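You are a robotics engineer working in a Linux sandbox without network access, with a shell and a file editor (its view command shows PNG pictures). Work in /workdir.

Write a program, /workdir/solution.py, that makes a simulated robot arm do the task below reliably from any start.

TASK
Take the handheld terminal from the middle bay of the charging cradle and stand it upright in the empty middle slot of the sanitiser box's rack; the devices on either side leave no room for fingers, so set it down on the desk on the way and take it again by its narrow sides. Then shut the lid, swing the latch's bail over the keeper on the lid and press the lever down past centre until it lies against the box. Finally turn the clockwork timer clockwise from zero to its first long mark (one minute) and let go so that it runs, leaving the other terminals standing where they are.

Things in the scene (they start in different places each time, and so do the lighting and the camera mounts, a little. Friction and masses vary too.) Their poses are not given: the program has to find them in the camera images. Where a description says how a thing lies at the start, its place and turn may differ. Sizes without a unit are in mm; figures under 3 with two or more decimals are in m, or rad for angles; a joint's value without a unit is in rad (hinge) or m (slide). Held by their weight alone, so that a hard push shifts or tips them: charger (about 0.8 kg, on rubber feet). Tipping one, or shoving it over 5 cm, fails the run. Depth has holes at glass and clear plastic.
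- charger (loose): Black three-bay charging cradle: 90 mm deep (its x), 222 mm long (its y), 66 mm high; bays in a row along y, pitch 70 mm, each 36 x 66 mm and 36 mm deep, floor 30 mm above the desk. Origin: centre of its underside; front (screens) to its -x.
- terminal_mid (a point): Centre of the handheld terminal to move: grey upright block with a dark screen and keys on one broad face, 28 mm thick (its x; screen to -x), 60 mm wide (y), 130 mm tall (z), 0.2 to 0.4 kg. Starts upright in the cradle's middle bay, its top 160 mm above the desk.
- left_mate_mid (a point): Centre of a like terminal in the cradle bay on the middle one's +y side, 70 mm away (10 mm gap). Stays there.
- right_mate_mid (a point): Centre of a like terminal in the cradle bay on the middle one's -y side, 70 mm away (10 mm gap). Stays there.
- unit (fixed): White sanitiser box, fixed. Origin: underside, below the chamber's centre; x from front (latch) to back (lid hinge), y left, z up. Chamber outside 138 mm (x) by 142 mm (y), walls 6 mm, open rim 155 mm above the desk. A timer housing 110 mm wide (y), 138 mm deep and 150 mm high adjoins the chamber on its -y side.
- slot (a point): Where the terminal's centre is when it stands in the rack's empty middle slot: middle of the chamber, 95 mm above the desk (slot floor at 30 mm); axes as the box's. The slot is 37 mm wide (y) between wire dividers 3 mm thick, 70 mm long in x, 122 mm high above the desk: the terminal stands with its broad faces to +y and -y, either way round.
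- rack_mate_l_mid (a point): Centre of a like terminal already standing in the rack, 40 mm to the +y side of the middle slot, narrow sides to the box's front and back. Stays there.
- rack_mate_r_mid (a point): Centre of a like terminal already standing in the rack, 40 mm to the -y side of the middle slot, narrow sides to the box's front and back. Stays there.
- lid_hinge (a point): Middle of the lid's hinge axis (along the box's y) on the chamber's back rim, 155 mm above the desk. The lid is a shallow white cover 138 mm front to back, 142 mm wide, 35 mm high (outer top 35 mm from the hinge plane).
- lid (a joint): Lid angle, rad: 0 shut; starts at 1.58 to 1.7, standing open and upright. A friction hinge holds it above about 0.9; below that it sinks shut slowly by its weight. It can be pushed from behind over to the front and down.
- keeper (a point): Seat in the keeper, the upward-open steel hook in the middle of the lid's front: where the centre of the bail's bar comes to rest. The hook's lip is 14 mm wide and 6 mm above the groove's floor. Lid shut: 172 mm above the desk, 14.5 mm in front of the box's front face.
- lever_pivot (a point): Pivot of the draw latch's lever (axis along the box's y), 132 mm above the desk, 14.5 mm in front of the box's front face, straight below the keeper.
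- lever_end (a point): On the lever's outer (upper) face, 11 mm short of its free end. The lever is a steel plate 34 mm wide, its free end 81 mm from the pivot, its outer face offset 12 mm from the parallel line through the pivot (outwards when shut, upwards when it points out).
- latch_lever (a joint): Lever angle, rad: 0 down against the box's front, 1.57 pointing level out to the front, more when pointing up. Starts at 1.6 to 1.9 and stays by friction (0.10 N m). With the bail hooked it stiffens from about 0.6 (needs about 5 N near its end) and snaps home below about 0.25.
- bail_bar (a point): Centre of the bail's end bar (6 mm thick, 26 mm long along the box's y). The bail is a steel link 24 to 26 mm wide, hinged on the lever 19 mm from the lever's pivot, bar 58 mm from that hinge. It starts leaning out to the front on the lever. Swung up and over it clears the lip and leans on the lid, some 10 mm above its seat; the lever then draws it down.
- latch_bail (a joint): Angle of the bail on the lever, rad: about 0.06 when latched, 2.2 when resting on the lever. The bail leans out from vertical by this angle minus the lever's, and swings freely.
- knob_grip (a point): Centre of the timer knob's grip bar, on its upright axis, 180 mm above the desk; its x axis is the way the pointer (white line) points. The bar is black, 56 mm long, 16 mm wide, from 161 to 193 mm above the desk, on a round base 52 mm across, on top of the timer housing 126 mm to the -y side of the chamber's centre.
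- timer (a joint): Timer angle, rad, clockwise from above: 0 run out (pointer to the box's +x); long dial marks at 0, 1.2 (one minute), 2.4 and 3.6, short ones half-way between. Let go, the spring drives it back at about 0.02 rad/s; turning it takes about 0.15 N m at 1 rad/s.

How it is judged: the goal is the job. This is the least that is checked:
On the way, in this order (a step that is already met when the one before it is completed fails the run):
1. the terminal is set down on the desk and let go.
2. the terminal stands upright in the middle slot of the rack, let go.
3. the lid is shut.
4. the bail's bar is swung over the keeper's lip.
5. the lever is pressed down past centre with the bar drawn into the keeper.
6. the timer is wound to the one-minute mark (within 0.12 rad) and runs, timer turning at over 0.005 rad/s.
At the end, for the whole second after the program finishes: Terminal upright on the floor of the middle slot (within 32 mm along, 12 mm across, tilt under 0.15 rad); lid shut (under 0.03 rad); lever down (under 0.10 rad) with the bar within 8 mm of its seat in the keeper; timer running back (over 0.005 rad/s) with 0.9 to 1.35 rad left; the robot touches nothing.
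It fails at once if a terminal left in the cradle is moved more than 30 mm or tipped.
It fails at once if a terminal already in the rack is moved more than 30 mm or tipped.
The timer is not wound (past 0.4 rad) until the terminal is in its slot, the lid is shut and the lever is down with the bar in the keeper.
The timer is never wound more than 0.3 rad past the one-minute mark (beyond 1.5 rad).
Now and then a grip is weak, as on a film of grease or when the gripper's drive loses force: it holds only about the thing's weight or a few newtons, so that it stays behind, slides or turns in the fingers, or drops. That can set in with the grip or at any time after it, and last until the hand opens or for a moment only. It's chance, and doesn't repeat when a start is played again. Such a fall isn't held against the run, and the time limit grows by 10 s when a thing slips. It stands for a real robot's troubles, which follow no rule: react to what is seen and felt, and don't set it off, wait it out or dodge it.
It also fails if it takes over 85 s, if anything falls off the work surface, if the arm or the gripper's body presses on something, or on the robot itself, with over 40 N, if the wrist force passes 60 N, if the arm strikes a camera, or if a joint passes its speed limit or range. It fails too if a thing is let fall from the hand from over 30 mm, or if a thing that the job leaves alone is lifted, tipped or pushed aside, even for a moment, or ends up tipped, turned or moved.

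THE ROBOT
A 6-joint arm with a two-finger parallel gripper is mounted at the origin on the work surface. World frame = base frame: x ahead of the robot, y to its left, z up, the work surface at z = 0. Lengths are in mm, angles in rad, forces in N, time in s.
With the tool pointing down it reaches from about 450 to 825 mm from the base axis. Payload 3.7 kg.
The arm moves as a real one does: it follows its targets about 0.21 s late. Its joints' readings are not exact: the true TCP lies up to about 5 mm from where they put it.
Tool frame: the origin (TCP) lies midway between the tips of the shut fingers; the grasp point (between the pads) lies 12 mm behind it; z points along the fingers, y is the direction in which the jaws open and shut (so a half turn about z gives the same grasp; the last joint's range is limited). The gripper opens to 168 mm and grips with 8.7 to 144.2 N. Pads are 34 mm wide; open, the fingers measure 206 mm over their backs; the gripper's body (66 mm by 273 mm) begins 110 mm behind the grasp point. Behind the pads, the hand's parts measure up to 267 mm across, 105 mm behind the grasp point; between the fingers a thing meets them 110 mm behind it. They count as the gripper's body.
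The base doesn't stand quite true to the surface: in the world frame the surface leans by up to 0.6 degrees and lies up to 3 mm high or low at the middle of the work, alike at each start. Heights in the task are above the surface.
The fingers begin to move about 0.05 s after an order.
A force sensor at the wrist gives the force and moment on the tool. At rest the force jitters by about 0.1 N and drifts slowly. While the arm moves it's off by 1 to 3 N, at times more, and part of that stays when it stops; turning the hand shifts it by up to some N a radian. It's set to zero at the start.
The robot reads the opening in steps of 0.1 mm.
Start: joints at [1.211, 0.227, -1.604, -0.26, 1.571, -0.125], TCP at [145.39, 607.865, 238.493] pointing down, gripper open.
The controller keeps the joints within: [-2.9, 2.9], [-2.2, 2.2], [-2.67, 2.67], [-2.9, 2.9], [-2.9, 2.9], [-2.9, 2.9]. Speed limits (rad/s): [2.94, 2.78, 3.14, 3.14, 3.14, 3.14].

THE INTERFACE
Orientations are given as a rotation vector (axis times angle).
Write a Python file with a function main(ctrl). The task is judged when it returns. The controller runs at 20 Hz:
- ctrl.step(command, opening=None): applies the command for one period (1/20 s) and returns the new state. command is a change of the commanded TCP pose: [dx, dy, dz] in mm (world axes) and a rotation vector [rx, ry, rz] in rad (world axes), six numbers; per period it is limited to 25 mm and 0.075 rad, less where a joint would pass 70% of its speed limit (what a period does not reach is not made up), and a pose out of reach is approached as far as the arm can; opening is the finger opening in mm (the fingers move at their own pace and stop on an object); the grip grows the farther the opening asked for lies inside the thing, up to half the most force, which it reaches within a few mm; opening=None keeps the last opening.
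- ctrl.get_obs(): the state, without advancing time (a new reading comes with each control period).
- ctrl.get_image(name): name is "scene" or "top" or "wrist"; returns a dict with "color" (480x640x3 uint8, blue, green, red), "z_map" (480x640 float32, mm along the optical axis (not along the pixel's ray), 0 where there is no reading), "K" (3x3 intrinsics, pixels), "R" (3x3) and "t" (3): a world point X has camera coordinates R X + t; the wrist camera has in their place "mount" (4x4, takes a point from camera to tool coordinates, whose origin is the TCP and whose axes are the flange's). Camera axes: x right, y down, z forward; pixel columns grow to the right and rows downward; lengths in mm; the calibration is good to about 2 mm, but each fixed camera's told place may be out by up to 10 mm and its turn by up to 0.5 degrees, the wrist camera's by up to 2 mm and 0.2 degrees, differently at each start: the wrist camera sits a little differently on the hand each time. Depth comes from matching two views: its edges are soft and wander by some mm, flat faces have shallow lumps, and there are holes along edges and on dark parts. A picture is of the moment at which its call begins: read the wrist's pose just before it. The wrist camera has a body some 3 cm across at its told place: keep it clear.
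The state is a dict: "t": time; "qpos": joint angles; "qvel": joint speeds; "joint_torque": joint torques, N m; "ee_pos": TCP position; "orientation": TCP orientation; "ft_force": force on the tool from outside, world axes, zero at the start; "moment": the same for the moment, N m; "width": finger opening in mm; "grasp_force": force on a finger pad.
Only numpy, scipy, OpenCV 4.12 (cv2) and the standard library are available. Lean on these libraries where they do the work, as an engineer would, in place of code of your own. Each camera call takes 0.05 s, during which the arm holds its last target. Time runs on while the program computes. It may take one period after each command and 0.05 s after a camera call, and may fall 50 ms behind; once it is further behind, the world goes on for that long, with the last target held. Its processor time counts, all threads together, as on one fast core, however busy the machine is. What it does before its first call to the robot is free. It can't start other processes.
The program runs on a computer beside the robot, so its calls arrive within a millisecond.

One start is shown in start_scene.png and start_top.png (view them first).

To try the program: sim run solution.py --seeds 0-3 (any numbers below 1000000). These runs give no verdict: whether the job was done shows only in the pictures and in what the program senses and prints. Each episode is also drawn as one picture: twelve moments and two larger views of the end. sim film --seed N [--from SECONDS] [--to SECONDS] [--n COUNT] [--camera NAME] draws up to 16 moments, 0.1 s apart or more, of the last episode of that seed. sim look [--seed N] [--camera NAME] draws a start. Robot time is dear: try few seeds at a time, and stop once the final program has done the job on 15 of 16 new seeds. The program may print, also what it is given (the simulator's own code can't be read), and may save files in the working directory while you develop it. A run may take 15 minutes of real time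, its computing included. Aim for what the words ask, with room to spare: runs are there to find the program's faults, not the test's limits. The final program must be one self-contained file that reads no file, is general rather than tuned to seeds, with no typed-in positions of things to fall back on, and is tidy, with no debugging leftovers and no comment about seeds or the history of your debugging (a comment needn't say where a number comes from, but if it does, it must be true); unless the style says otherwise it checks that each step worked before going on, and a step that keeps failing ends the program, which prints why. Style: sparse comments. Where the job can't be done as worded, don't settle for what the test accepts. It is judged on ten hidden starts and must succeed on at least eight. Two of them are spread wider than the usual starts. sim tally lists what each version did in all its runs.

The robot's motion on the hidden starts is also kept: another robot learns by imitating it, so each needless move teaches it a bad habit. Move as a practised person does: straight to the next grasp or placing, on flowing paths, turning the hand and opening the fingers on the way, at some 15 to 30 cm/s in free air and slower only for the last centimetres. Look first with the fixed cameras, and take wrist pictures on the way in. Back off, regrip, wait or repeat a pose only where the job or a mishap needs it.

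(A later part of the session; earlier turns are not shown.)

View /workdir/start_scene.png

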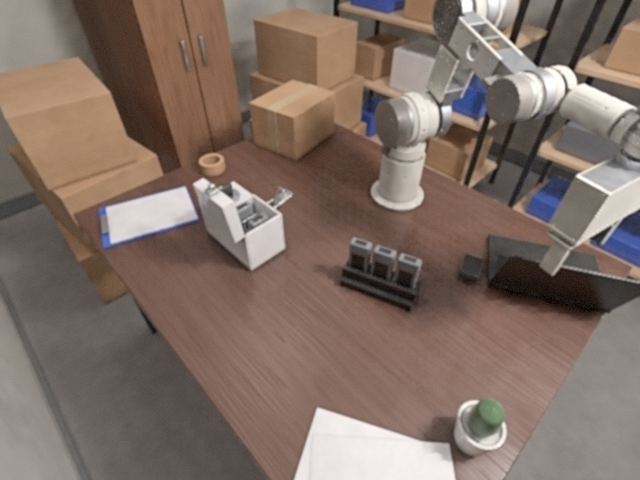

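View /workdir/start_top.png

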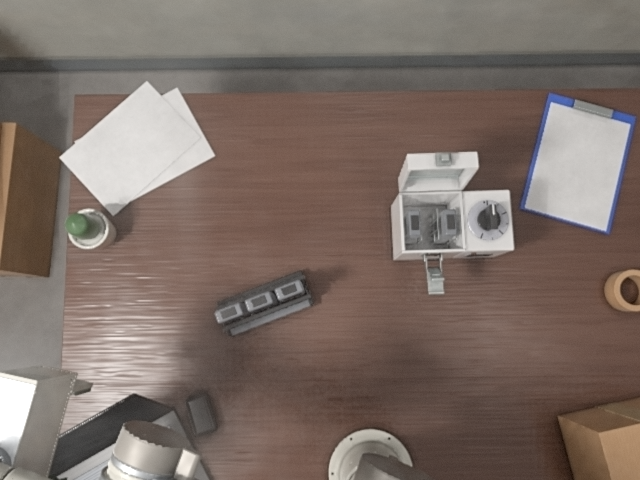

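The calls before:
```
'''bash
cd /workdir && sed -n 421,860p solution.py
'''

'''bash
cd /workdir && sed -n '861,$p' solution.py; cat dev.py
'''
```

```text
        index = np.round((points[:, :2] - self.corner) / cell).astype(int)
        keep = np.all((index >= 0) & (index < self.height.shape), 1)
        np.maximum.at(self.height, tuple(index[keep].T), points[keep, 2].astype(np.float32))

    def at(self, layer, points):
        index = np.round((points[..., :2] - self.corner) / self.cell).astype(int)
        index = np.clip(index, 0, np.subtract(layer.shape, 1))
        return layer[index[..., 0], index[..., 1]]

    def clearance(self, height, lowest=-np.inf):
        """Distance from each cell to the nearest one that is higher than height or below lowest."""
        level = cv2.medianBlur(self.height, 3)
        free = ((level < height) & (level > lowest)).astype(np.uint8)
        return cv2.distanceTransform(free, cv2.DIST_L2, 5) * self.cell

    def envelope(self, margin):
        """The height above which a point keeps this margin from everything on the desk."""
        things = np.where(cv2.medianBlur(self.height, 3) > 12, self.height + margin, -50)
        size = 2 * round(margin / self.cell) + 1
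        return cv2.dilate(things.astype(np.float32),
                          cv2.getStructuringElement(cv2.MORPH_ELLIPSE, (size, size)))

    def match(self, footprint, band, yaws):
        """Best (score up to 1, x, y, yaw) of a footprint among the cells in a height band."""
        mask = ((self.height > band[0]) & (self.height < band[1])).astype(np.float32)
        reach = int(np.hypot(*np.abs(footprint[0][:4]).reshape(2, 2).max(1)) / self.cell)
        u, v = np.mgrid[-reach:reach + 1, -reach:reach + 1] * self.cell
        best = (-1.0, 0.0, 0.0, 0.0)
        for yaw in yaws:
            x, y = u * np.cos(yaw) + v * np.sin(yaw), v * np.cos(yaw) - u * np.sin(yaw)
            kernel = np.zeros(u.shape, np.float32)
            for x0, x1, y0, y1, weight in footprint:
                kernel[(x >= x0) & (x <= x1) & (y >= y0) & (y <= y1)] = weight
            score = cv2.filter2D(mask, -1, kernel / kernel[kernel > 0].sum(),
                                 borderType=cv2.BORDER_CONSTANT)
            index = np.unravel_index(score.argmax(), score.shape)
            best = max(best, (score[index], *(self.corner + np.multiply(index, self.cell)), yaw))
        return best


def locate(points, footprint, band, centre, half, yaws, cell):
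    """Find a footprint by a coarse and then a fine search; returns its frame and score."""
    points = points[points[:, 2] > band[0]]
    _, x, y, yaw = HeightMap(points, centre, half, 2.5 * cell).match(footprint, band, yaws)
    span = np.abs(footprint[0][:4]).max()
    fine = yaw + np.linspace(-1, 1, 7) * (yaws[1] - yaws[0])
    score, x, y, yaw = HeightMap(points, (x, y), (span, span), cell).match(footprint, band, fine)
    return WORLD.child(x, y, 0, yaw), score


def largest_cluster(points, cell=6):
    index = ((points - points.min(0)) / cell).astype(int)
    occupied = np.zeros(index.max(0) + 1, bool)
    occupied[tuple(index.T)] = True
    labels = ndimage.label(occupied, np.ones((3, 3, 3)))[0][tuple(index.T)]
    return points[labels == np.bincount(labels).argmax()]


def outline(points):
    """The centre, the long side and the short side of the least rectangle around points' x and y."""
    corners = cv2.boxPoints(cv2.minAreaRect(points[:, :2].astype(np.float32)))
    short, long = sorted(corners[1:3] - corners[:2], key=np.linalg.norm)
    return corners.mean(0), long, short


def loose_terminal(points, eye):
    """A terminal's frame, the higher end taken as its top, from its largest face among points."""
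    triples = np.random.default_rng(0).choice(points, (80, 3))
    normals = np.cross(triples[:, 1] - triples[:, 0], triples[:, 2] - triples[:, 0])
    normals /= np.linalg.norm(normals, axis=1, keepdims=True) + 1e-9
    on_plane = np.abs(points @ normals.T - np.sum(triples[:, 0] * normals, 1)) < 1.8
    face = points[on_plane[:, np.argmax(on_plane.sum(0) * normals.any(1))]]
    middle = face.mean(0)
    plane = Frame(middle, np.linalg.svd(face - middle, full_matrices=False)[2].T)
    flat = plane.local(points)
    centre, long, short = outline(largest_cluster(flat[np.abs(flat[:, 2]) < 2.5]))
    long, short = plane.axes[:, :2] @ long, plane.axes[:, :2] @ short
    length, breadth = np.linalg.norm(long), np.linalg.norm(short)
    note('face', length, breadth, len(flat))
    long, short = long / length, short / max(breadth, 1)
    normal = plane.up * np.sign(plane.up @ (eye - middle))
    if 45 < length < 70 and 15 < breadth < 36:
        x, z, depth = short, normal, HEIGHT
    elif 90 < length < 142 and 15 < breadth < 70:
        x, z, depth = (normal, long, THICKNESS) if breadth > 40 else (short, long, WIDTH)
    else:
        return None
    z = z if z[2] > 0 else -z
    centre = plane.world([*centre, 0]) - normal * depth / 2
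    return Frame(centre - z * HEIGHT / 2, np.c_[x, np.cross(z, x), z])


# ---------------------------------------------------------------- motion

class Arm:
    """Moves the hand by overlapping smooth strokes, so that paths flow through their corners."""

    def __init__(self, ctrl):
        self.ctrl, self.obs = ctrl, ctrl.get_obs()
        self.goal = self.hand.as_pose()
        self.sent = self.goal.copy()
        self.strokes = []  # (start time, duration, change of pose)
        self.clock = self.late = 0.0
        self.opening = None
        self.forces = [self.force]
        self.watch = None  # called after every period; may raise Mishap
        self.mount_shift = np.zeros(3)

    @property
    def hand(self):
        return Frame(self.obs["ee_pos"], turned(self.obs["orientation"]))

    @property
    def force(self):
        return self.obs["ft_force"]

    @property
    def width(self):
        return self.obs["width"]

    def target_at(self, time):
        target = self.goal.copy()
        for start, duration, change in self.strokes:
            phase = min((time - start) / duration, 1)
            target -= change * (1 - phase**2 * (3 - 2 * phase))
        return within_reach(target)

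    def step_to(self, target):
        turn = Frame.of_hand(*target).axes @ Frame.of_hand(*self.sent).axes.T
        return np.r_[target[:3] - self.sent[:3], rotation_vector(turn)]

    def excess(self, target):
        """How many times too long a step to this pose is for the controller to follow in full."""
        step = self.step_to(target)
        return max(1, np.linalg.norm(step[:3]) / 24, np.linalg.norm(step[3:]) / 0.072,
                   np.abs(joint_angles(target) - joint_angles(self.sent)).max() / 0.09)

    def tick(self):
        """One control period. The strokes' clock slows down where a joint would be too fast."""
        catch_up = min(self.late, PERIOD / 2)
        self.late -= catch_up
        advance = PERIOD + catch_up
        self.clock += max(advance / self.excess(self.target_at(self.clock + advance)), PERIOD / 5)
        target = self.target_at(self.clock)
        target = self.sent + (target - self.sent) / self.excess(target)
        self.strokes = [s for s in self.strokes if s[0] + s[1] > self.clock]
        self.obs = self.ctrl.step(self.step_to(target), self.opening)
        self.sent = target
        self.forces = self.forces[-5:] + [self.force]
        ahead = target[:3] - self.hand.origin
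        if self.strokes and -self.force @ ahead > 25 * max(np.linalg.norm(ahead), 5):
            self.halt()
            raise Mishap("the hand ran into something")
        if self.watch:
            self.watch()

    def stroke(self, pose, speed=300.0, duration=0.25):
        """Start a stroke to a pose, on top of those under way; returns its duration."""
        change = pose - self.goal
        distance = np.linalg.norm(change[:3])
        duration = max(duration, 1.5 * distance / speed, np.sqrt(distance / 260),
                       1.5 * np.linalg.norm(change[3:]) / 1.35)
        self.strokes.append((self.clock, duration, change))
        self.goal = np.array(pose, float)
        return duration

    def go(self, pose, speed=300.0, until=1.0, duration=0.25):
        """Stroke to a pose; returns when the given share of the stroke's time has passed."""
        self.wait(until * self.stroke(pose, speed, duration))

    def follow(self, poses, speed):
        """Flow through closely spaced poses at a steady speed."""
        for pose in poses:
            seconds = np.linalg.norm(pose[:3] - self.goal[:3]) / speed
            self.strokes.append((self.clock, max(2 * seconds, 0.2), pose - self.goal))
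            self.goal = pose.copy()
            self.wait(seconds)

    def wait(self, seconds):
        end = self.clock + seconds - PERIOD / 2
        while self.clock < end:
            self.tick()

    def finish(self, remaining=0.0):
        self.wait(max((s[0] + s[1] for s in self.strokes), default=0) - self.clock - remaining)

    def settle(self, tolerance):
        self.finish()
        for _ in range(10):
            if np.linalg.norm(self.hand.origin - self.goal[:3]) < tolerance:
                break
            self.tick()

    def halt(self):
        """Stop against something: the target goes back to where the lagging hand really is."""
        self.strokes = []
        self.goal = np.r_[self.hand.origin, self.sent[3:]]

    def stop(self):
        """Stop in free air: the hand runs out to its last target, but no further down."""
        if self.strokes:
            self.strokes = []
            self.goal = raised(self.sent, max(self.sent[2], self.hand.origin[2]))

    def press(self, direction, beyond, speed=8.0, threshold=4.5):
        """End the strokes under way, then creep on until something is felt; returns whether."""
        end = self.goal[:3] + beyond * direction
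        rest = np.median(self.forces, 0)
        quiet = 0
        while quiet < 3:
            self.tick()
            quiet += not self.strokes
            if (rest - self.force) @ direction > 9:
                self.halt()
                break
        else:
            rest = np.median(self.forces, 0)
        while (end - self.goal[:3]) @ direction > 0:
            self.goal[:3] += direction * speed * PERIOD
            self.tick()
            if (rest - self.force) @ direction > threshold:
                self.halt()
                return True
        return False

    def grip(self, width, squeeze=8.0, pace=20.0):
        """Close on a thing of this width, the last bit at pace mm a period; True if it is there."""
        self.opening = min(self.opening, width + 5)
        for _ in range(24):
            before = self.width
            if self.width < width + 5 + pace * 3:
                self.opening = max(self.opening - pace, width - squeeze)
            self.tick()
            if self.obs["grasp_force"] > 2 and abs(self.width - before) < 0.2:
                break
        return abs(self.width - width) < 3

    def release(self, opening, gap=5.0):
        """Open, and return once the fingers have parted by the gap."""
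        self.watch, self.opening = None, opening
        free = min(self.width + gap, opening - 1)
        for _ in range(12):
            if self.width > free:
                break
            self.tick()

    def look(self, name="wrist"):
        self.obs = self.ctrl.get_obs()
        image = self.ctrl.get_image(name)
        self.late = PERIOD
        if name == "wrist":
            mount = image["mount"]
            camera = self.hand @ Frame(mount[:3, 3] + self.mount_shift, mount[:3, :3])
        else:
            camera = Frame(image["t"], image["R"]).inverse()
        return View(image, camera, self.hand)

    def calibrate_camera(self):
        """Correct the wrist camera's place from how it sees the open fingers."""
        view = self.look()
        points = view.hand.local(view.cloud(2))
        points = points[points[:, 2] < 0]
        for _ in range(2):
            errors = []
            for side in (1, -1):
                finger = (points + self.mount_shift) * [1, side, 1] - [0, self.width / 2, 0]
                flank = within(finger, (13, 22), (4, 16), (-60, -15))
                inner = within(finger, (-11, 11), (3, 14), (-108, -76))
                pad_heel = within(finger, (-7, 13), (2.5, 7.5), (-70, -60))
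                if min(len(flank), len(inner), len(pad_heel)) < 5:
                    return
                errors.append([np.median(flank[:, 0]) - PAD_HALF, side * np.median(inner[:, 1]),
                               np.median(pad_heel[:, 2]) + 65])
            self.mount_shift -= np.mean(errors, 0)


# ---------------------------------------------------------------- the job

def grip_width(grip):
    return np.abs(grip.axes[:, 1]) @ [THICKNESS, WIDTH, HEIGHT]


def grips(heights, leans, rolls=(0.0,)):
    """Grips from all four sides, the fingertips just past the terminal's long axis."""
    return [Frame.of_hand(0, 0, height, side * QUARTER, lean, roll).child(z=2)
            for lean, height, roll, side in product(leans, heights, rolls, range(4))]


def on_lid(angle):
    """Where the shut fingertips are, in the box's frame, when they touch the lid's outer top."""
    along = np.array([-np.cos(angle), 0, np.sin(angle)])
    outward = np.array([np.sin(angle), 0, np.cos(angle)])
    return LID_HINGE + 118 * along + 35 * outward + [PAD_HALF, 0, 0]


def on_lever(angle):
    """The same for the lever's outer face."""
    along = np.array([-np.sin(angle), 0, -np.cos(angle)])
    outward = np.array([-np.cos(angle), 0, np.sin(angle)])
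    return LEVER_PIVOT + 62 * along + 12 * outward - [PAD_HALF, 0, 0]


def resting_bar(lever):
    """Where the bail's bar is while the bail rests on the lever."""
    hinge = LEVER_PIVOT - 19 * np.array([np.sin(lever - 0.19), 0, np.cos(lever - 0.19)])
    return hinge + 58 * np.array([-np.sin(2.2 - lever), 0, np.cos(2.2 - lever)])


class Job:
    def __init__(self, ctrl):
        self.arm = Arm(ctrl)
        self.desk = WORLD
        self.ground = self.envelope = self.box = self.cradle = self.gate = self.spot = None
        self.terminal = None  # where it stands or lies, or did until it was picked up
        self.hold = None  # the hand's frame in the terminal's, while it is held
        self.lever_angles = []

    def run(self):
        self.survey()
        self.rack_terminal()
        self.shut_lid()
        self.swing_bail()
        self.press_lever()
        self.wind_timer()

    # ---- finding things

    def survey(self):
        """Find the box and the cradle from above, and a place to set the terminal down."""
        view = self.arm.look("top")
        self.arm.calibrate_camera()
        desk = view.desk(WORLD)
        points = within(desk.local(view.cloud(1)), (0, 1000), (-750, 750), (-15, 340))
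        area = (550, 0), (400, 650)
        box, score = locate(points, BOX_PRINT, (125, 340), *area, np.arange(-1.5, 1.5, 0.15), 4)
        if score < 0.5:
            raise Failure("the sanitiser box was not found")
        self.box = view.fit(OPEN_BOX, desk @ box, (8, 5, 4)).frame
        self.see_lever(view, stride=1)
        self.box = (desk.inverse() @ self.box).on(WORLD)
        others = points[~inside(self.box.local(points), (-180, 140), (-200, 90), (-20, 400))]
        row, score = locate(others, ROW_PRINT, (135, 185), *area, np.arange(0, np.pi, 0.15), 4)
        if score < 0.4:
            raise Failure("the cradle was not found")
        self.cradle = row if row.axes[:, 0] @ row.origin > 0 else row.child(yaw=np.pi)
        self.terminal = self.cradle.child(z=FLOOR)
        self.ground = HeightMap(points, *area, 6)
        self.gate = self.choose_gate()
        self.spot = next(self.free_spots(), None)
        if not self.spot:
            raise Failure("there is no free place on the desk to set the terminal down")
        note('survey', self.box, self.cradle, self.spot)

    def free_spots(self, stride=3):
        """Places with room for the regrip, those on the shortest way to the box first."""
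        ground, box, cradle = self.ground, self.box, self.cradle
        bare = np.abs(ground.height[::stride, ::stride]) < 12
        spots = ground.corner + np.argwhere(bare) * stride * ground.cell
        spots = np.c_[spots, np.zeros(len(spots))]
        exits = cradle.world(np.sign(cradle.local(spots)[:, :1]) * [70, 0, 0])
        length = (np.linalg.norm(spots - exits, axis=1)
                  + 1.2 * np.linalg.norm(spots - box.world([0, 150, 0]), axis=1))
        free = ((ground.at(ground.clearance(12, -20), spots) > 85) & (box.local(spots)[:, 1] > 130)
                & (ground.at(ground.clearance(215), spots) > 180)
                & (ground.at(ground.clearance(90), np.linspace(exits, spots, 12)).min(0) > 45))
        options = sorted((length[i] + 150 * abs(turn) + 80 * turn, i, turn)
                         for i in np.flatnonzero(free) for turn in np.linspace(-0.9, 0.9, 7))
        envelope = ground.envelope(16)
        hand = Frame.of_hand(*NARROW_GRIP).world(hand_points(100))
        for _, i, turn in options:
            spot = WORLD.child(*spots[i], box.yaw - QUARTER + turn)
            points = spot.world(hand)
            if (np.all(points[:, 2] > ground.at(envelope, points))
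                    and all(reachable(place.pose(*BROAD_GRIP), *self.way_to_rack(place))
                            for place in (spot.child(yaw=-0.08), spot.child(yaw=0.08)))):
                yield spot

    def way_to_rack(self, place):
        hold = Frame.of_hand(*NARROW_GRIP)
        stops = place, place.child(z=FLOOR + CLEAR), self.slot @ self.gate
        return [(stop @ hold).as_pose() for stop in stops]

    def choose_gate(self):
        """Where the terminal passes beside the open lid, in the slot's frame."""
        for turn in (0, 0.15, 0.3, 0.45):
            gate = WORLD.child(-130, -150 * turn, CLEAR, turn)
            joints = joint_angles((self.slot @ gate).pose(*NARROW_GRIP))
            if joints is not None and joints[2] < -0.85:
                break
        return gate

    def look(self):
        """A wrist picture; the desk is measured anew, since the arm's errors vary with its pose."""
        view = self.arm.look()
        self.desk = view.desk(self.desk)
        return view

    def see_box(self, view, model):
        start = self.box.on(self.desk)
        fits = (view.fit(model, start.child(x), (7, 4, 2)) for x in (0, -5, 5))
        fit = view.fit(model, max(fits, key=lambda f: f.faces + 3 * f.edges).frame, (2,))
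        note('seebox', self.box.local(fit.frame.origin), fit.frame.yaw - self.box.yaw, fit.faces, fit.edges, fit.frame)
        if fit.faces > 120 and fit.edges > 40:
            self.box = fit.frame

    def see_lever(self, view, stride=2):
        points = self.box.local(view.cloud(stride, sharp=True))
        plate = within(points, (-150, -134), (-12, 12), (135, 175))
        if len(plate) > 15:
            x, _, z = np.median(plate, 0) - LEVER_PIVOT
            self.lever_angles.append(np.arctan2(-x, -z) - np.arcsin(12 / np.hypot(x, z)))
            note('lever', len(plate), self.lever_angles[-1])

    @property
    def lever_angle(self):
        if not self.lever_angles:
            raise Failure("the latch's lever was not seen")
        return np.median(self.lever_angles)

    @property
    def slot(self):
        return self.box.child(z=FLOOR, yaw=-QUARTER)

    def terminal_is_at(self, frame, along, across):
        x, y, z = frame.local(self.terminal.origin)
        return abs(x) < across and abs(y) < along and abs(z) < 6 and self.terminal.up @ frame.up > 0.99

    def is_clear(self, poses, points):
        """Whether points in the tool frame stay above everything on the desk in all the poses."""
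        points = self.desk.local(np.vstack([Frame.of_hand(*pose).world(points) for pose in poses]))
        return np.all(points[:, 2] > np.maximum(self.ground.at(self.envelope, points), 1.5))

    def has_room(self, pose, opening):
        """Whether the hand can come down on this pose from above."""
        return self.is_clear([pose], hand_points(opening)) and reachable(pose, raised(pose, ABOVE_ALL))

    # ---- holding the terminal

    def close_on_terminal(self, aimed):
        """Grip the terminal where the hand now is, near the grip that was aimed at."""
```

```text
        arm = self.arm
        jaw = aimed.axes[:, 1]
        if not arm.grip(grip_width(aimed)):
            raise Mishap("the fingers did not find the terminal")
        miss = self.terminal.local(arm.hand.origin) - aimed.origin
        self.hold = aimed.shifted(miss - jaw * (jaw @ miss))
        note('hold', miss, arm.width, arm.obs['grasp_force'])
        width, start = arm.width, arm.hand.origin

        def watch():
            if arm.width < width - 4:
                self.hold = None
                raise Mishap("the terminal slipped out of the fingers")
            if arm.obs["grasp_force"] < 25 and np.linalg.norm(arm.hand.origin - start) < 20:
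                raise Mishap("the grip is weak")

        arm.watch = watch
        watch()

    def held(self, frame, x=0.0, y=0.0, z=0.0):
        """The hand pose that puts the held terminal at an offset from a frame."""
        return (frame.child(x, y, z) @ self.hold).as_pose()

    def see_held(self, view):
        """Measure the hold anew if the terminal has slid or turned in it; returns whether."""
        expected = view.hand @ self.hold.inverse()
        for slide in (0, 12, 24, 36):
            fit = view.fit(TERMINAL, expected.shifted(-slide * UP), free_tilt=True)
            if fit.faces >= 120:
                seen = fit.frame
                moved = np.linalg.norm(expected.local(seen.world(HEIGHT * UP)) - HEIGHT * UP)
                turn = rotation_vector(expected.axes.T @ seen.axes) @ self.hold.axes[:, 1]
                if moved < 2 and abs(turn) < 0.05:
                    return False
                turn = turn if abs(turn) >= 0.05 else 0.0
                axes = expected.axes @ turned(turn * self.hold.axes[:, 1])
                actual = Frame(seen.world(HEIGHT * UP) - HEIGHT * axes[:, 2], axes)
                self.hold = actual.inverse() @ view.hand
                print(f"The terminal moved {moved:.0f} mm and turned {turn:.2f} rad in the fingers.")
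                return True
        return False

    def let_go(self, opening, gap=5.0):
        self.terminal = self.arm.hand @ self.hold.inverse()
        self.hold = None
        self.arm.release(opening, gap)

    def lower_to_desk(self, place, short=1.5):
        self.arm.stroke((place.shifted(short * self.desk.up) @ self.hold).as_pose(), 160)
        if not self.arm.press(-self.desk.up, short + 12):
            raise Mishap("the desk was not felt under the terminal")
        note('down', place.local((self.arm.hand @ self.hold.inverse()).origin))

    # ---- from the cradle to the rack

    def rack_terminal(self):
        self.approach_cradle()
        for _ in range(7):
            try:
                if self.terminal_is_at(self.cradle.child(z=FLOOR), 10, 10):
                    self.take_from_cradle()
                elif self.terminal_is_at(self.slot, 32, 12):
                    return
                else:
                    self.bring_to_spot()
                self.take_by_narrow_sides()
                self.put_in_rack()
                return
            except Mishap as mishap:
                print(f"Trying again: {mishap}.")
                self.recover()
        raise Failure("the terminal could not be brought into the rack")

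    def approach_cradle(self):
        arm, guess = self.arm, self.terminal
        arm.opening = 70
        above = guess.pose(0, 5, 180, QUARTER)
        arm.go(raised(arm.goal, arm.goal[2] + 35), until=0.2)
        arm.stroke(raised(above, arm.goal[2]))
        arm.finish(0.7)
        arm.go(above, duration=1.1, until=0.5)
        for _ in range(3):
            view = self.look()
            row, _ = locate(self.desk.local(view.cloud(3)), ROW_PRINT, (150, 170), guess.origin[:2],
                            (150, 150), guess.yaw + np.array([-0.06, 0, 0.06]), 3)
            self.terminal = view.terminal_near(self.desk @ row.child(z=FLOOR))
            if self.terminal:
                break
            arm.go((self.desk @ row).pose(0, 0, 225, QUARTER))
        else:
            raise Failure("the terminal was not seen in the cradle")
        shift = (self.terminal.origin - guess.origin) * [1, 1, 0]  # the top camera's error
        self.box, self.spot = self.box.shifted(shift), self.spot.shifted(shift)
        self.ground.corner += shift[:2]
        self.envelope = self.ground.envelope(10)
        self.cradle = self.terminal.child(z=-FLOOR)

    def take_from_cradle(self):
        """Draw the terminal from its bay by its broad faces and stand it on the desk."""
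        arm, bay = self.arm, self.terminal
        arm.opening = 50
        grip = bay.pose(*BROAD_GRIP)
        arm.go(raised(grip, arm.goal[2]), until=0.3)
        arm.go(grip, 220)
        arm.settle(2.5)
        self.close_on_terminal(Frame.of_hand(*BROAD_GRIP))
        lift = 62
        arm.go(self.held(bay, z=lift), 200)
        if self.see_held(arm.look()):
            arm.go(self.held(bay, z=lift), 200)
        arm.go(self.held(bay, 70 * np.sign(bay.local(self.spot.origin)[0]), 0, lift), until=0.65)
        arm.stroke(self.held(self.spot.on(self.desk), z=70))
        arm.finish(0.35)
        self.see_held(self.look())
        spot = self.spot.on(self.desk)
        arm.go(self.held(spot, z=25), 200, until=0.85)
        self.see_held(arm.look())
        self.lower_to_desk(spot)
        self.let_go(100, gap=25)

    def take_by_narrow_sides(self):
        arm = self.arm
        arm.opening = 100
        self.terminal = self.terminal.on(self.desk)
        arm.go(self.terminal.pose(*NARROW_GRIP))
        arm.opening = 80
        view = self.look()
        seen = view.terminal_near(self.terminal.on(self.desk))
        if not seen:
            raise Mishap("the terminal is not standing where it was put")
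        self.terminal = seen
        arm.go(seen.pose(*NARROW_GRIP), until=0.2)
        self.see_box(view, OPEN_BOX)
        self.see_lever(view)
        arm.wait(0.3)
        arm.settle(1.2)
        self.close_on_terminal(Frame.of_hand(*NARROW_GRIP))

    def put_in_rack(self):
        arm = self.arm
        arm.go(self.held(self.terminal, z=FLOOR + CLEAR), until=0.45)
        for _ in range(3):
            arm.stroke(self.held(self.slot @ self.gate))
            arm.finish(0.25)
            view = self.look()
            self.see_held(view)
            self.see_box(view, OPEN_BOX)
            self.see_lever(view)
            arm.stroke(self.held(self.slot, z=CLEAR))
            arm.finish(0.2)
            self.see_held(arm.look())
            if self.lower_into_slot():
                break
            print("Trying again: the terminal caught on the rack.")
            arm.go(self.held(self.slot, z=CLEAR), 150)
        else:
            raise Failure("the terminal keeps catching on the rack")
        self.let_go(76)
        arm.go(self.box.pose(0, 30, 225, -QUARTER, LEAN), until=0.6)
        view = arm.look()
        self.see_lever(view)
        seen = self.see_in_slot(view)
        self.terminal = seen or self.terminal
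        if not (seen and self.terminal_is_at(self.slot, 32, 12)):
            raise Mishap("the terminal is not standing in its slot")

    def lower_into_slot(self):
        """Returns whether the terminal has reached the slot's floor."""
        arm, slot = self.arm, self.slot
        arm.go(self.held(slot, z=CLEAR), until=0.6)
        rest, watch = np.median(arm.forces, 0), arm.watch

        def watch_for_catching():
            watch()
            if np.linalg.norm(arm.force - rest) > 9:
                raise Caught

        arm.watch = watch_for_catching
        try:
            arm.go(self.held(slot, z=93), 150)  # slow as it enters the dividers
            self.see_held(arm.look())
            arm.go(self.held(slot, z=20), 150, until=0.85)
            self.see_held(arm.look())
        except Caught:
            arm.halt()
            return False
        finally:
            arm.watch = watch
        arm.stroke(self.held(slot, z=2), 60)
        felt = arm.press(-slot.up, 10)
        note('seated', slot.local((arm.hand @ self.hold.inverse()).origin))
        return felt and slot.local((arm.hand @ self.hold.inverse()).origin)[2] < 14

    # ---- after a mishap

    def recover(self):
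        """Free the hand and find out where the terminal is now."""
        arm = self.arm
        arm.watch = None
        arm.stop()
        if self.hold:
            arm.wait(0.3)
        if self.hold and arm.width > grip_width(self.hold) - 1.5:
            away = (arm.hand @ self.hold.inverse()).origin - self.terminal.origin
            if np.linalg.norm(away[:2]) > 30:
                raise Failure("the hand is blocked while it carries the terminal")
            arm.press(-self.desk.up, max(away[2], 0) + 2, speed=20)
        self.hold = None
        arm.release(min(arm.opening + 30, 160), gap=40)
        view = arm.look()
        seen = self.terminal.up[2] > 0.99 and view.terminal_near(self.terminal)
        self.terminal = seen or self.see_in_slot(view) or self.search()

    def see_in_slot(self, view):
        found = (view.terminal_near(self.slot.child(y=y), free_tilt=True) for y in (0, 14, -14, 28, -28))
        return next(filter(None, found), None)

    def search(self):
        """Look down on where the terminal was lost, then on whatever is new on the desk."""
        arm = self.arm
        arm.opening = 150
        arm.go(raised(arm.goal, ABOVE_ALL), until=0.7)
        place, heading, aside = arm.goal[:3].copy(), None, 0.0
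        for attempt in range(4):
            bearing = np.arctan2(place[1], place[0])
            yaw = bearing if heading is None else bearing + wrap(heading - bearing, np.pi)
            above = WORLD.child(*place[:2], yaw=yaw)
            poses = [above.pose(x, side * aside, ABOVE_ALL) for x in (-50, -110, 10, 70)
                     for side in ((1, -1) if attempt % 2 else (-1, 1))]
            arm.go(next(filter(reachable, poses), arm.goal))
            arm.wait(0.15)
            view = self.look()
            seen = self.see_in_slot(view) or view.terminal_near(self.cradle.child(z=FLOOR))
            if seen:
                return seen
            points = self.new_thing(view)
            if points is None:
                points = self.new_thing(arm.look("top"), least=50)
                if points is None:
                    break
            place = points.mean(0)
            seen = loose_terminal(points, view.camera.origin)
            if seen and seen.up[2] > 0.97:
                seen = view.terminal_near(seen, free_tilt=True)
            elif seen:
                heading = np.arctan2(seen.up[1], seen.up[0])
                aside = 210.0 if abs(seen.axes[2, 0]) < 0.3 else 0.0
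                seen = view.right_way_round(seen)
            if seen:
                note('found', seen.world([0, 0, 65]), seen.up, seen.axes[:, 0])
                return seen
        raise Failure("the terminal fell and was not found again")

    def new_thing(self, view, least=120):
        """The points of the largest thing on the desk that was not there at the start."""
        points = view.cloud(2 if least > 100 else 1, sharp=True)
        level = view.desk(self.desk).local(points)
        keep = inside(level, (200, 900), (-600, 650), (14, 300))
        points, level = points[keep], level[keep]
        known = inside(view.hand.local(points), (-45, 45), (-150, 150), (-300, 15))
        clutter = level[:, 2] < self.ground.at(self.envelope, level)
        for frame, solids in ((self.box, BOX_SOLIDS), (self.cradle, CRADLE_SOLIDS)):
            local = frame.local(points)
            for solid in solids:
                known |= inside(local, *solid)
                clutter &= ~inside(local, *(np.array(solid) + [[-30, 30], [-30, 30], [-200, 30]]))
        points = points[~known & ~clutter]
        points = largest_cluster(points) if len(points) else points
        return points if len(points) >= least else None

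    def bring_to_spot(self):
        """Get a strayed terminal upright where it can be taken, and the fingers around it."""
        for _ in range(4):
            if self.terminal_is_at(self.terminal.on(self.desk), 9, 9):
                upright = self.terminal.on(self.desk)
                for place in (upright, upright.child(yaw=np.pi)):
                    way = self.way_to_rack(place)
                    if (self.box.local(place.origin)[1] > 115 and abs(way[0][3] - way[-1][3]) < 1.2
                            and self.has_room(way[0], 100) and reachable(*way)):
                        self.terminal = place
                        self.come_over(way[0], 100)
                        return
            self.move_terminal(*self.plan_move())
        raise Failure("the terminal could not be stood up again")

    def can_take(self, terminal, grip):
        hand = terminal @ grip
        return (hand.up[2] < -0.35 and abs(hand.axes[2, 1]) < 0.6
                and self.has_room(hand.as_pose(), round(grip_width(grip)) + 24))

    def can_move(self, terminal, grip, place):
        ends = (raised((frame @ grip).as_pose(), ABOVE_ALL) for frame in (terminal, place))
        return self.can_take(place, grip) and reachable(*ends)

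    def plan_move(self):
        """A grip and a place: upright on a free spot, or else lying where that can be done next."""
        terminal = self.terminal
        spots = [spot.on(self.desk) for spot in islice(self.free_spots(stride=9), 30)]
        upright = [spot.child(yaw=turn) for turns in ((0, np.pi), (QUARTER, -QUARTER))
                   for spot in spots for turn in turns]
        standing_grips = grips((105,), (0, 0.6, 0.9, LEAN))

        def stand_up(start):
            return next(((grip, place) for grip in standing_grips if self.can_take(start, grip)
                         for place in upright if self.can_move(start, grip, place)), None)

        direct = stand_up(terminal)
        if direct:
            return direct
        side = np.argmax(np.abs(terminal.axes[2, :2]))
        normal = np.eye(3)[side] * np.sign(terminal.axes[2, side])
        on_its_face = Frame(np.array([-HEIGHT / 2, 0, (THICKNESS, WIDTH)[side] / 2]),
                            np.array([UP, np.cross(normal, UP), normal]))
        across = [s * (QUARTER + slant) for slant in (0, 0.45, -0.45, 0.8, -0.8) for s in (1, -1)]
        options = (grips((65, 40, 90), across[:2]) + grips((65,), (0,), (QUARTER, -QUARTER))
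                   + grips((25, 105), across))
        options = [grip for grip in options if self.can_take(terminal, grip)][:4]

        def turning(plan):
            grip, place = plan
            yaws = [self.arm.goal[3]] + [(frame @ grip).as_pose()[3] for frame in (terminal, place)]
            return np.abs(np.diff(yaws)).sum()

        for spot in spots[::3]:
            places = [spot.child(yaw=k * np.pi / 4) @ on_its_face for k in range(8)]
            for grip, place in sorted(product(options, places), key=turning):
                if self.can_move(terminal, grip, place) and stand_up(place):
                    return grip, place
        raise Failure("the terminal lies where the hand cannot take it")

    def come_over(self, pose, opening=None):
        """Cross to above a pose, no higher than the things on the way require."""
        arm = self.arm
        if np.abs(pose - arm.goal)[[0, 1, 3, 4, 5]] @ [0.01, 0.01, 1, 1, 1] > 0.3:
            points = hand_points(max(opening or 0, arm.width))
            if self.hold:
                around = grid(30, (-30, 30), (-45, 45), (-25, HEIGHT + 15))
                points = np.vstack([points, self.hold.local(around)])
            for height in (170, 240, ABOVE_ALL):
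                start, end = (raised(p, max(p[2], height)) for p in (arm.goal, pose))
                if self.is_clear(np.linspace(start, end, 12), points):
                    break
            arm.go(start, until=0.9)
            arm.opening = opening or arm.opening
            arm.go(end, until=0.9)
        arm.opening = opening or arm.opening

    def move_terminal(self, grip, place):
        arm = self.arm
        note('plan', grip, grip.axes[:, 1], place)
        opening = grip_width(grip) + 24
        pick = (self.terminal @ grip).as_pose()
        self.come_over(pick, opening)
        arm.go(raised(pick, pick[2] + 45), until=0.9)
        arm.go(pick, 100)
        arm.settle(2)
        self.close_on_terminal(grip)
        self.come_over(self.held(place))
        arm.go(self.held(place.shifted(45 * UP)))
        self.see_held(arm.look())
        self.lower_to_desk(place, short=6)
        self.let_go(min(opening + 16, 166), gap=20)

    # ---- lid, latch and timer

    def shut_lid(self):
        """Reach over the lid with shut fingers and draw it forward and down."""
        arm, box = self.arm, self.box
        if box.local(arm.goal[:3])[2] < 220:
            arm.go(box.pose(0, 30, 225, -QUARTER, LEAN), until=0.6)
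        arm.opening = 0
        lean = 0.2
        arm.stroke(np.r_[arm.goal[:3], box.pose(0, 0, 0, 0, lean)[3:]])
        arm.go(box.pose(20, 70, ABOVE_ALL, 0, lean), until=0.75)
        arm.go(box.pose(162, 50, 315, 0, lean), until=0.9)
        arm.go(box.pose(155, 40, 268, 0, lean), until=0.7)
        arc = [box.pose(*(on_lid(a) + [0, 20 * a, 0]), 0, lean * (a - 0.2) / 1.4)
               for a in np.linspace(1.6, 0.2, 10)]
        arm.follow(arc[:1], 110)
        arm.follow(arc[1:], 170)
        bar = resting_bar(self.lever_angle)
        for _ in range(3):
            arm.go(box.pose(bar[0] - PAD_HALF - 14, 0, 220), until=0.95)
            view = self.look()
            points = box.on(self.desk).local(view.cloud(3))
            top = within(points, (-60, 0), (-55, 55), (170, 320))
            housing = within(points, (-64, -48), (-175, -85), (144, 156))
            height = np.median(top[:, 2]) if len(top) > 50 else np.inf
            if len(housing) > 20:
                height -= np.median(housing[:, 2]) - 150
            note('lid', height)
            if height < LID_TOP + 2:
                self.see_box(view, SHUT_BOX)
                return
            if height > LID_TOP + 40:
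                break
            print("Trying again: the lid is still ajar.")
            arm.go(box.pose(-35, 0, height + 25))
            arm.go(box.pose(-35, 0, LID_TOP + 2), 50)
            arm.settle(1.5)
            arm.go(box.pose(-35, 0, 220), until=0.7)
        raise Failure("the lid does not shut")

    def swing_bail(self):
        """Push the bar past the vertical, so that the bail falls over the keeper's lip."""
        arm = self.arm
        box, lever = self.box, self.lever_angle
        x, _, z = resting_bar(lever)
        behind = x - PAD_HALF - 14
        for _ in range(3):
            arm.go(box.pose(behind, 0, z - 8), 200, until=0.85)
            arm.go(box.pose(-90 - PAD_HALF, 0, 180), 110)
            arm.wait(0.1)
            arm.go(box.pose(-160, 0, 184), 200)
            points = self.see_latch()
            in_front = within(points, (-135, -97), (-16, 16), (100, 200))
            over_lever = (in_front - LEVER_PIVOT) @ [-np.cos(lever), 0, np.sin(lever)]
            note('bar', np.sum(over_lever > 20), len(within(points, (-84, -70), (-12, 12), (180, 197))))
            if np.sum(over_lever > 20) < 40:
                return
            print("Trying again: the bail still leans out to the front.")
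            arm.go(box.pose(behind, 0, 205))
        raise Failure("the bail does not stay over the keeper")

    def see_latch(self):
        """Points in the box's frame, without those of the shut fingers."""
        view = self.arm.look()
        points = view.cloud(1, sharp=True)
        return self.box.local(points[~inside(view.hand.local(points), (-30, 22), (-24, 24), (-300, 20))])

    def press_lever(self):
        """Follow the lever round past centre to the box's front, where it has snapped home."""
        arm, box = self.arm, self.box
        arm.follow([box.pose(*on_lever(a)) for a in np.linspace(self.lever_angle, 0.05, 10)], 110)
        arm.settle(3)
        short = (on_lever(0) - box.local(arm.hand.origin))[0]
        note('home', short)
        arm.go(box.pose(-140, 0, 100), until=0.5)
        if short > 10:
            raise Failure("the lever does not lie against the box")
        arm.go(box.pose(-140, -20, 222), until=0.9)
        points = self.see_latch()
        riding_high = within(points, (-88, -80), (-10, 10), (183, 197))
        hanging_out = within(points, (-170, -104), (-18, 18), (40, 185))
        note('latched', len(riding_high), len(hanging_out))
        if len(riding_high) > 60 or len(hanging_out) > 60:
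            raise Failure("the bar is not drawn into the keeper")

    def see_knob(self, view):
        """The knob's frame, turned as the box's, and the timer's angle."""
        knob = self.box.child(y=KNOB_Y)
        top = within(knob.local(view.cloud(1)), (-36, 36), (-36, 36), (189, 198))
        if len(top) < 200:
            raise Failure("the timer's knob is not seen")
        centre, (x, y), _ = outline(largest_cluster(top, 2))
        angle = ONE_MINUTE / 2 + wrap(-np.arctan2(y, x) - ONE_MINUTE / 2, np.pi)
        note('knob', len(top), centre, angle)
        return knob.child(*np.clip(centre, -4, 4)), angle

    def wind_timer(self):
        arm = self.arm
        arm.opening = 34
        arm.go(self.box.pose(-10, KNOB_Y, 222), until=0.9)
        view = self.look()
        self.see_box(view, SHUT_BOX)
        knob, angle = self.see_knob(view)
        angle = 0.0 if angle < 0.07 else angle  # run out, it rests on its stop
        arm.go(knob.pose(0, 0, 222, -angle), until=0.3)
        for _ in range(3):
            arm.go(knob.pose(0, 0, 171, -angle), 160)
            arm.settle(2.5)
            rest = np.median(arm.forces, 0)

            def give_way():
                push = arm.force - rest
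                arm.goal[:3] += 0.015 * (push - np.clip(push, -6, 6))

            arm.watch = give_way
            if arm.grip(16, squeeze=1, pace=1.5):
                arm.go(arm.goal - [0, 0, 0, ONE_MINUTE + 0.02 - angle, 0, 0], duration=0.5)
                arm.wait(0.25)
            arm.release(38)
            arm.go(raised(arm.goal, arm.goal[2] + 60), 200)
            arm.wait(0.1)
            angle = self.see_knob(arm.look())[1]
            if abs(angle - ONE_MINUTE) < 0.07:
                return
            print(f"Trying again: the timer stands at {angle:.2f} rad.")
        raise Failure("the timer could not be wound to the one-minute mark")


class Caught(Exception):
    """The terminal has met something on its way into the slot."""


def main(ctrl):
    cv2.setNumThreads(1)
    job = Job(ctrl)
    try:
        job.run()
        print("Done.")
    except (Failure, Mishap) as error:
        job.arm.stop()
        job.arm.watch = None
        job.arm.tick()
        print(f"Stopped: {error}.")
import sys,pickle,hashlib,numpy as np,types,traceback,re,os,json,builtins
np.set_printoptions(precision=3,suppress=True,linewidth=200)
S=types.ModuleType('S');sys.modules['S']=S
exec(compile(open('/workdir/solution.py').read(),'solution.py','exec'),S.__dict__)
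CFG=json.load(open('/workdir/cfg.json'))
class Rec:
    def __init__(s,c):s.c=c;s.log=[];s.pics=[];s.fits=[];s.notes=[];s.t=0;s.cmd=np.zeros(3);s.grips=0;s.g=False;s.tg=0;s.drop=None;s.low=False
    def get_obs(s):s.o=s.c.get_obs();return s.o
    def get_image(s,n):
        im=s.c.get_image(n);s.pics.append((n,s.o,im))
        if len(s.pics)==1:
            s.h=hashlib.md5(im['color'].tobytes()).hexdigest()[:6];s.drop=CFG.get(s.h)
        return im
    def step(s,c,w=None):
        if s.drop and s.grips==s.drop[0] and s.drop[1]<s.t-s.tg<s.drop[1]+.25:w=w+14
        s.o=o=s.c.step(c,w);s.cmd=s.cmd+c[:3];s.log.append((o,s.cmd,w));s.t=o['t']
        g=o['grasp_force']>40 and o['width']>10
        if g and not s.g:s.grips+=1;s.tg=s.t
        if s.g and not g and w is not None and w<o['width']-4:print(f'{s.t:.2f} WEAK',o['grasp_force'])
        s.g=g
        return o
def main(ctrl):
    r=Rec(ctrl)
    def note(*a):
        t=' '.join(f'{x:.3f}' if isinstance(x,(float,np.floating)) else (f'F({x.origin.round(1)},{x.yaw:.3f},{x.up[:2]})' if isinstance(x,S.Frame) else str(x)) for x in a)
        r.notes.append((r.t,t));print(f'{r.t:.2f}',t)
    S.note=note;S.print=lambda *a:note('>>>',*a)
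    fit=S.View.fit
    def f(self,model,frame,*a,**k):
        res=fit(self,model,frame,*a,**k)
        r.fits.append((len(r.pics)-1,self.project(res.frame.world(model.edges[:,:3]))[0]));return res
    S.View.fit=f
    try:S.main(r)
    except Exception:traceback.print_exc(file=sys.stdout)
    print('REC',r.h,r.t)
    pickle.dump((r.log,r.pics,r.fits,r.notes),open(f'/workdir/data/r_{r.h}.pkl','wb'))
```

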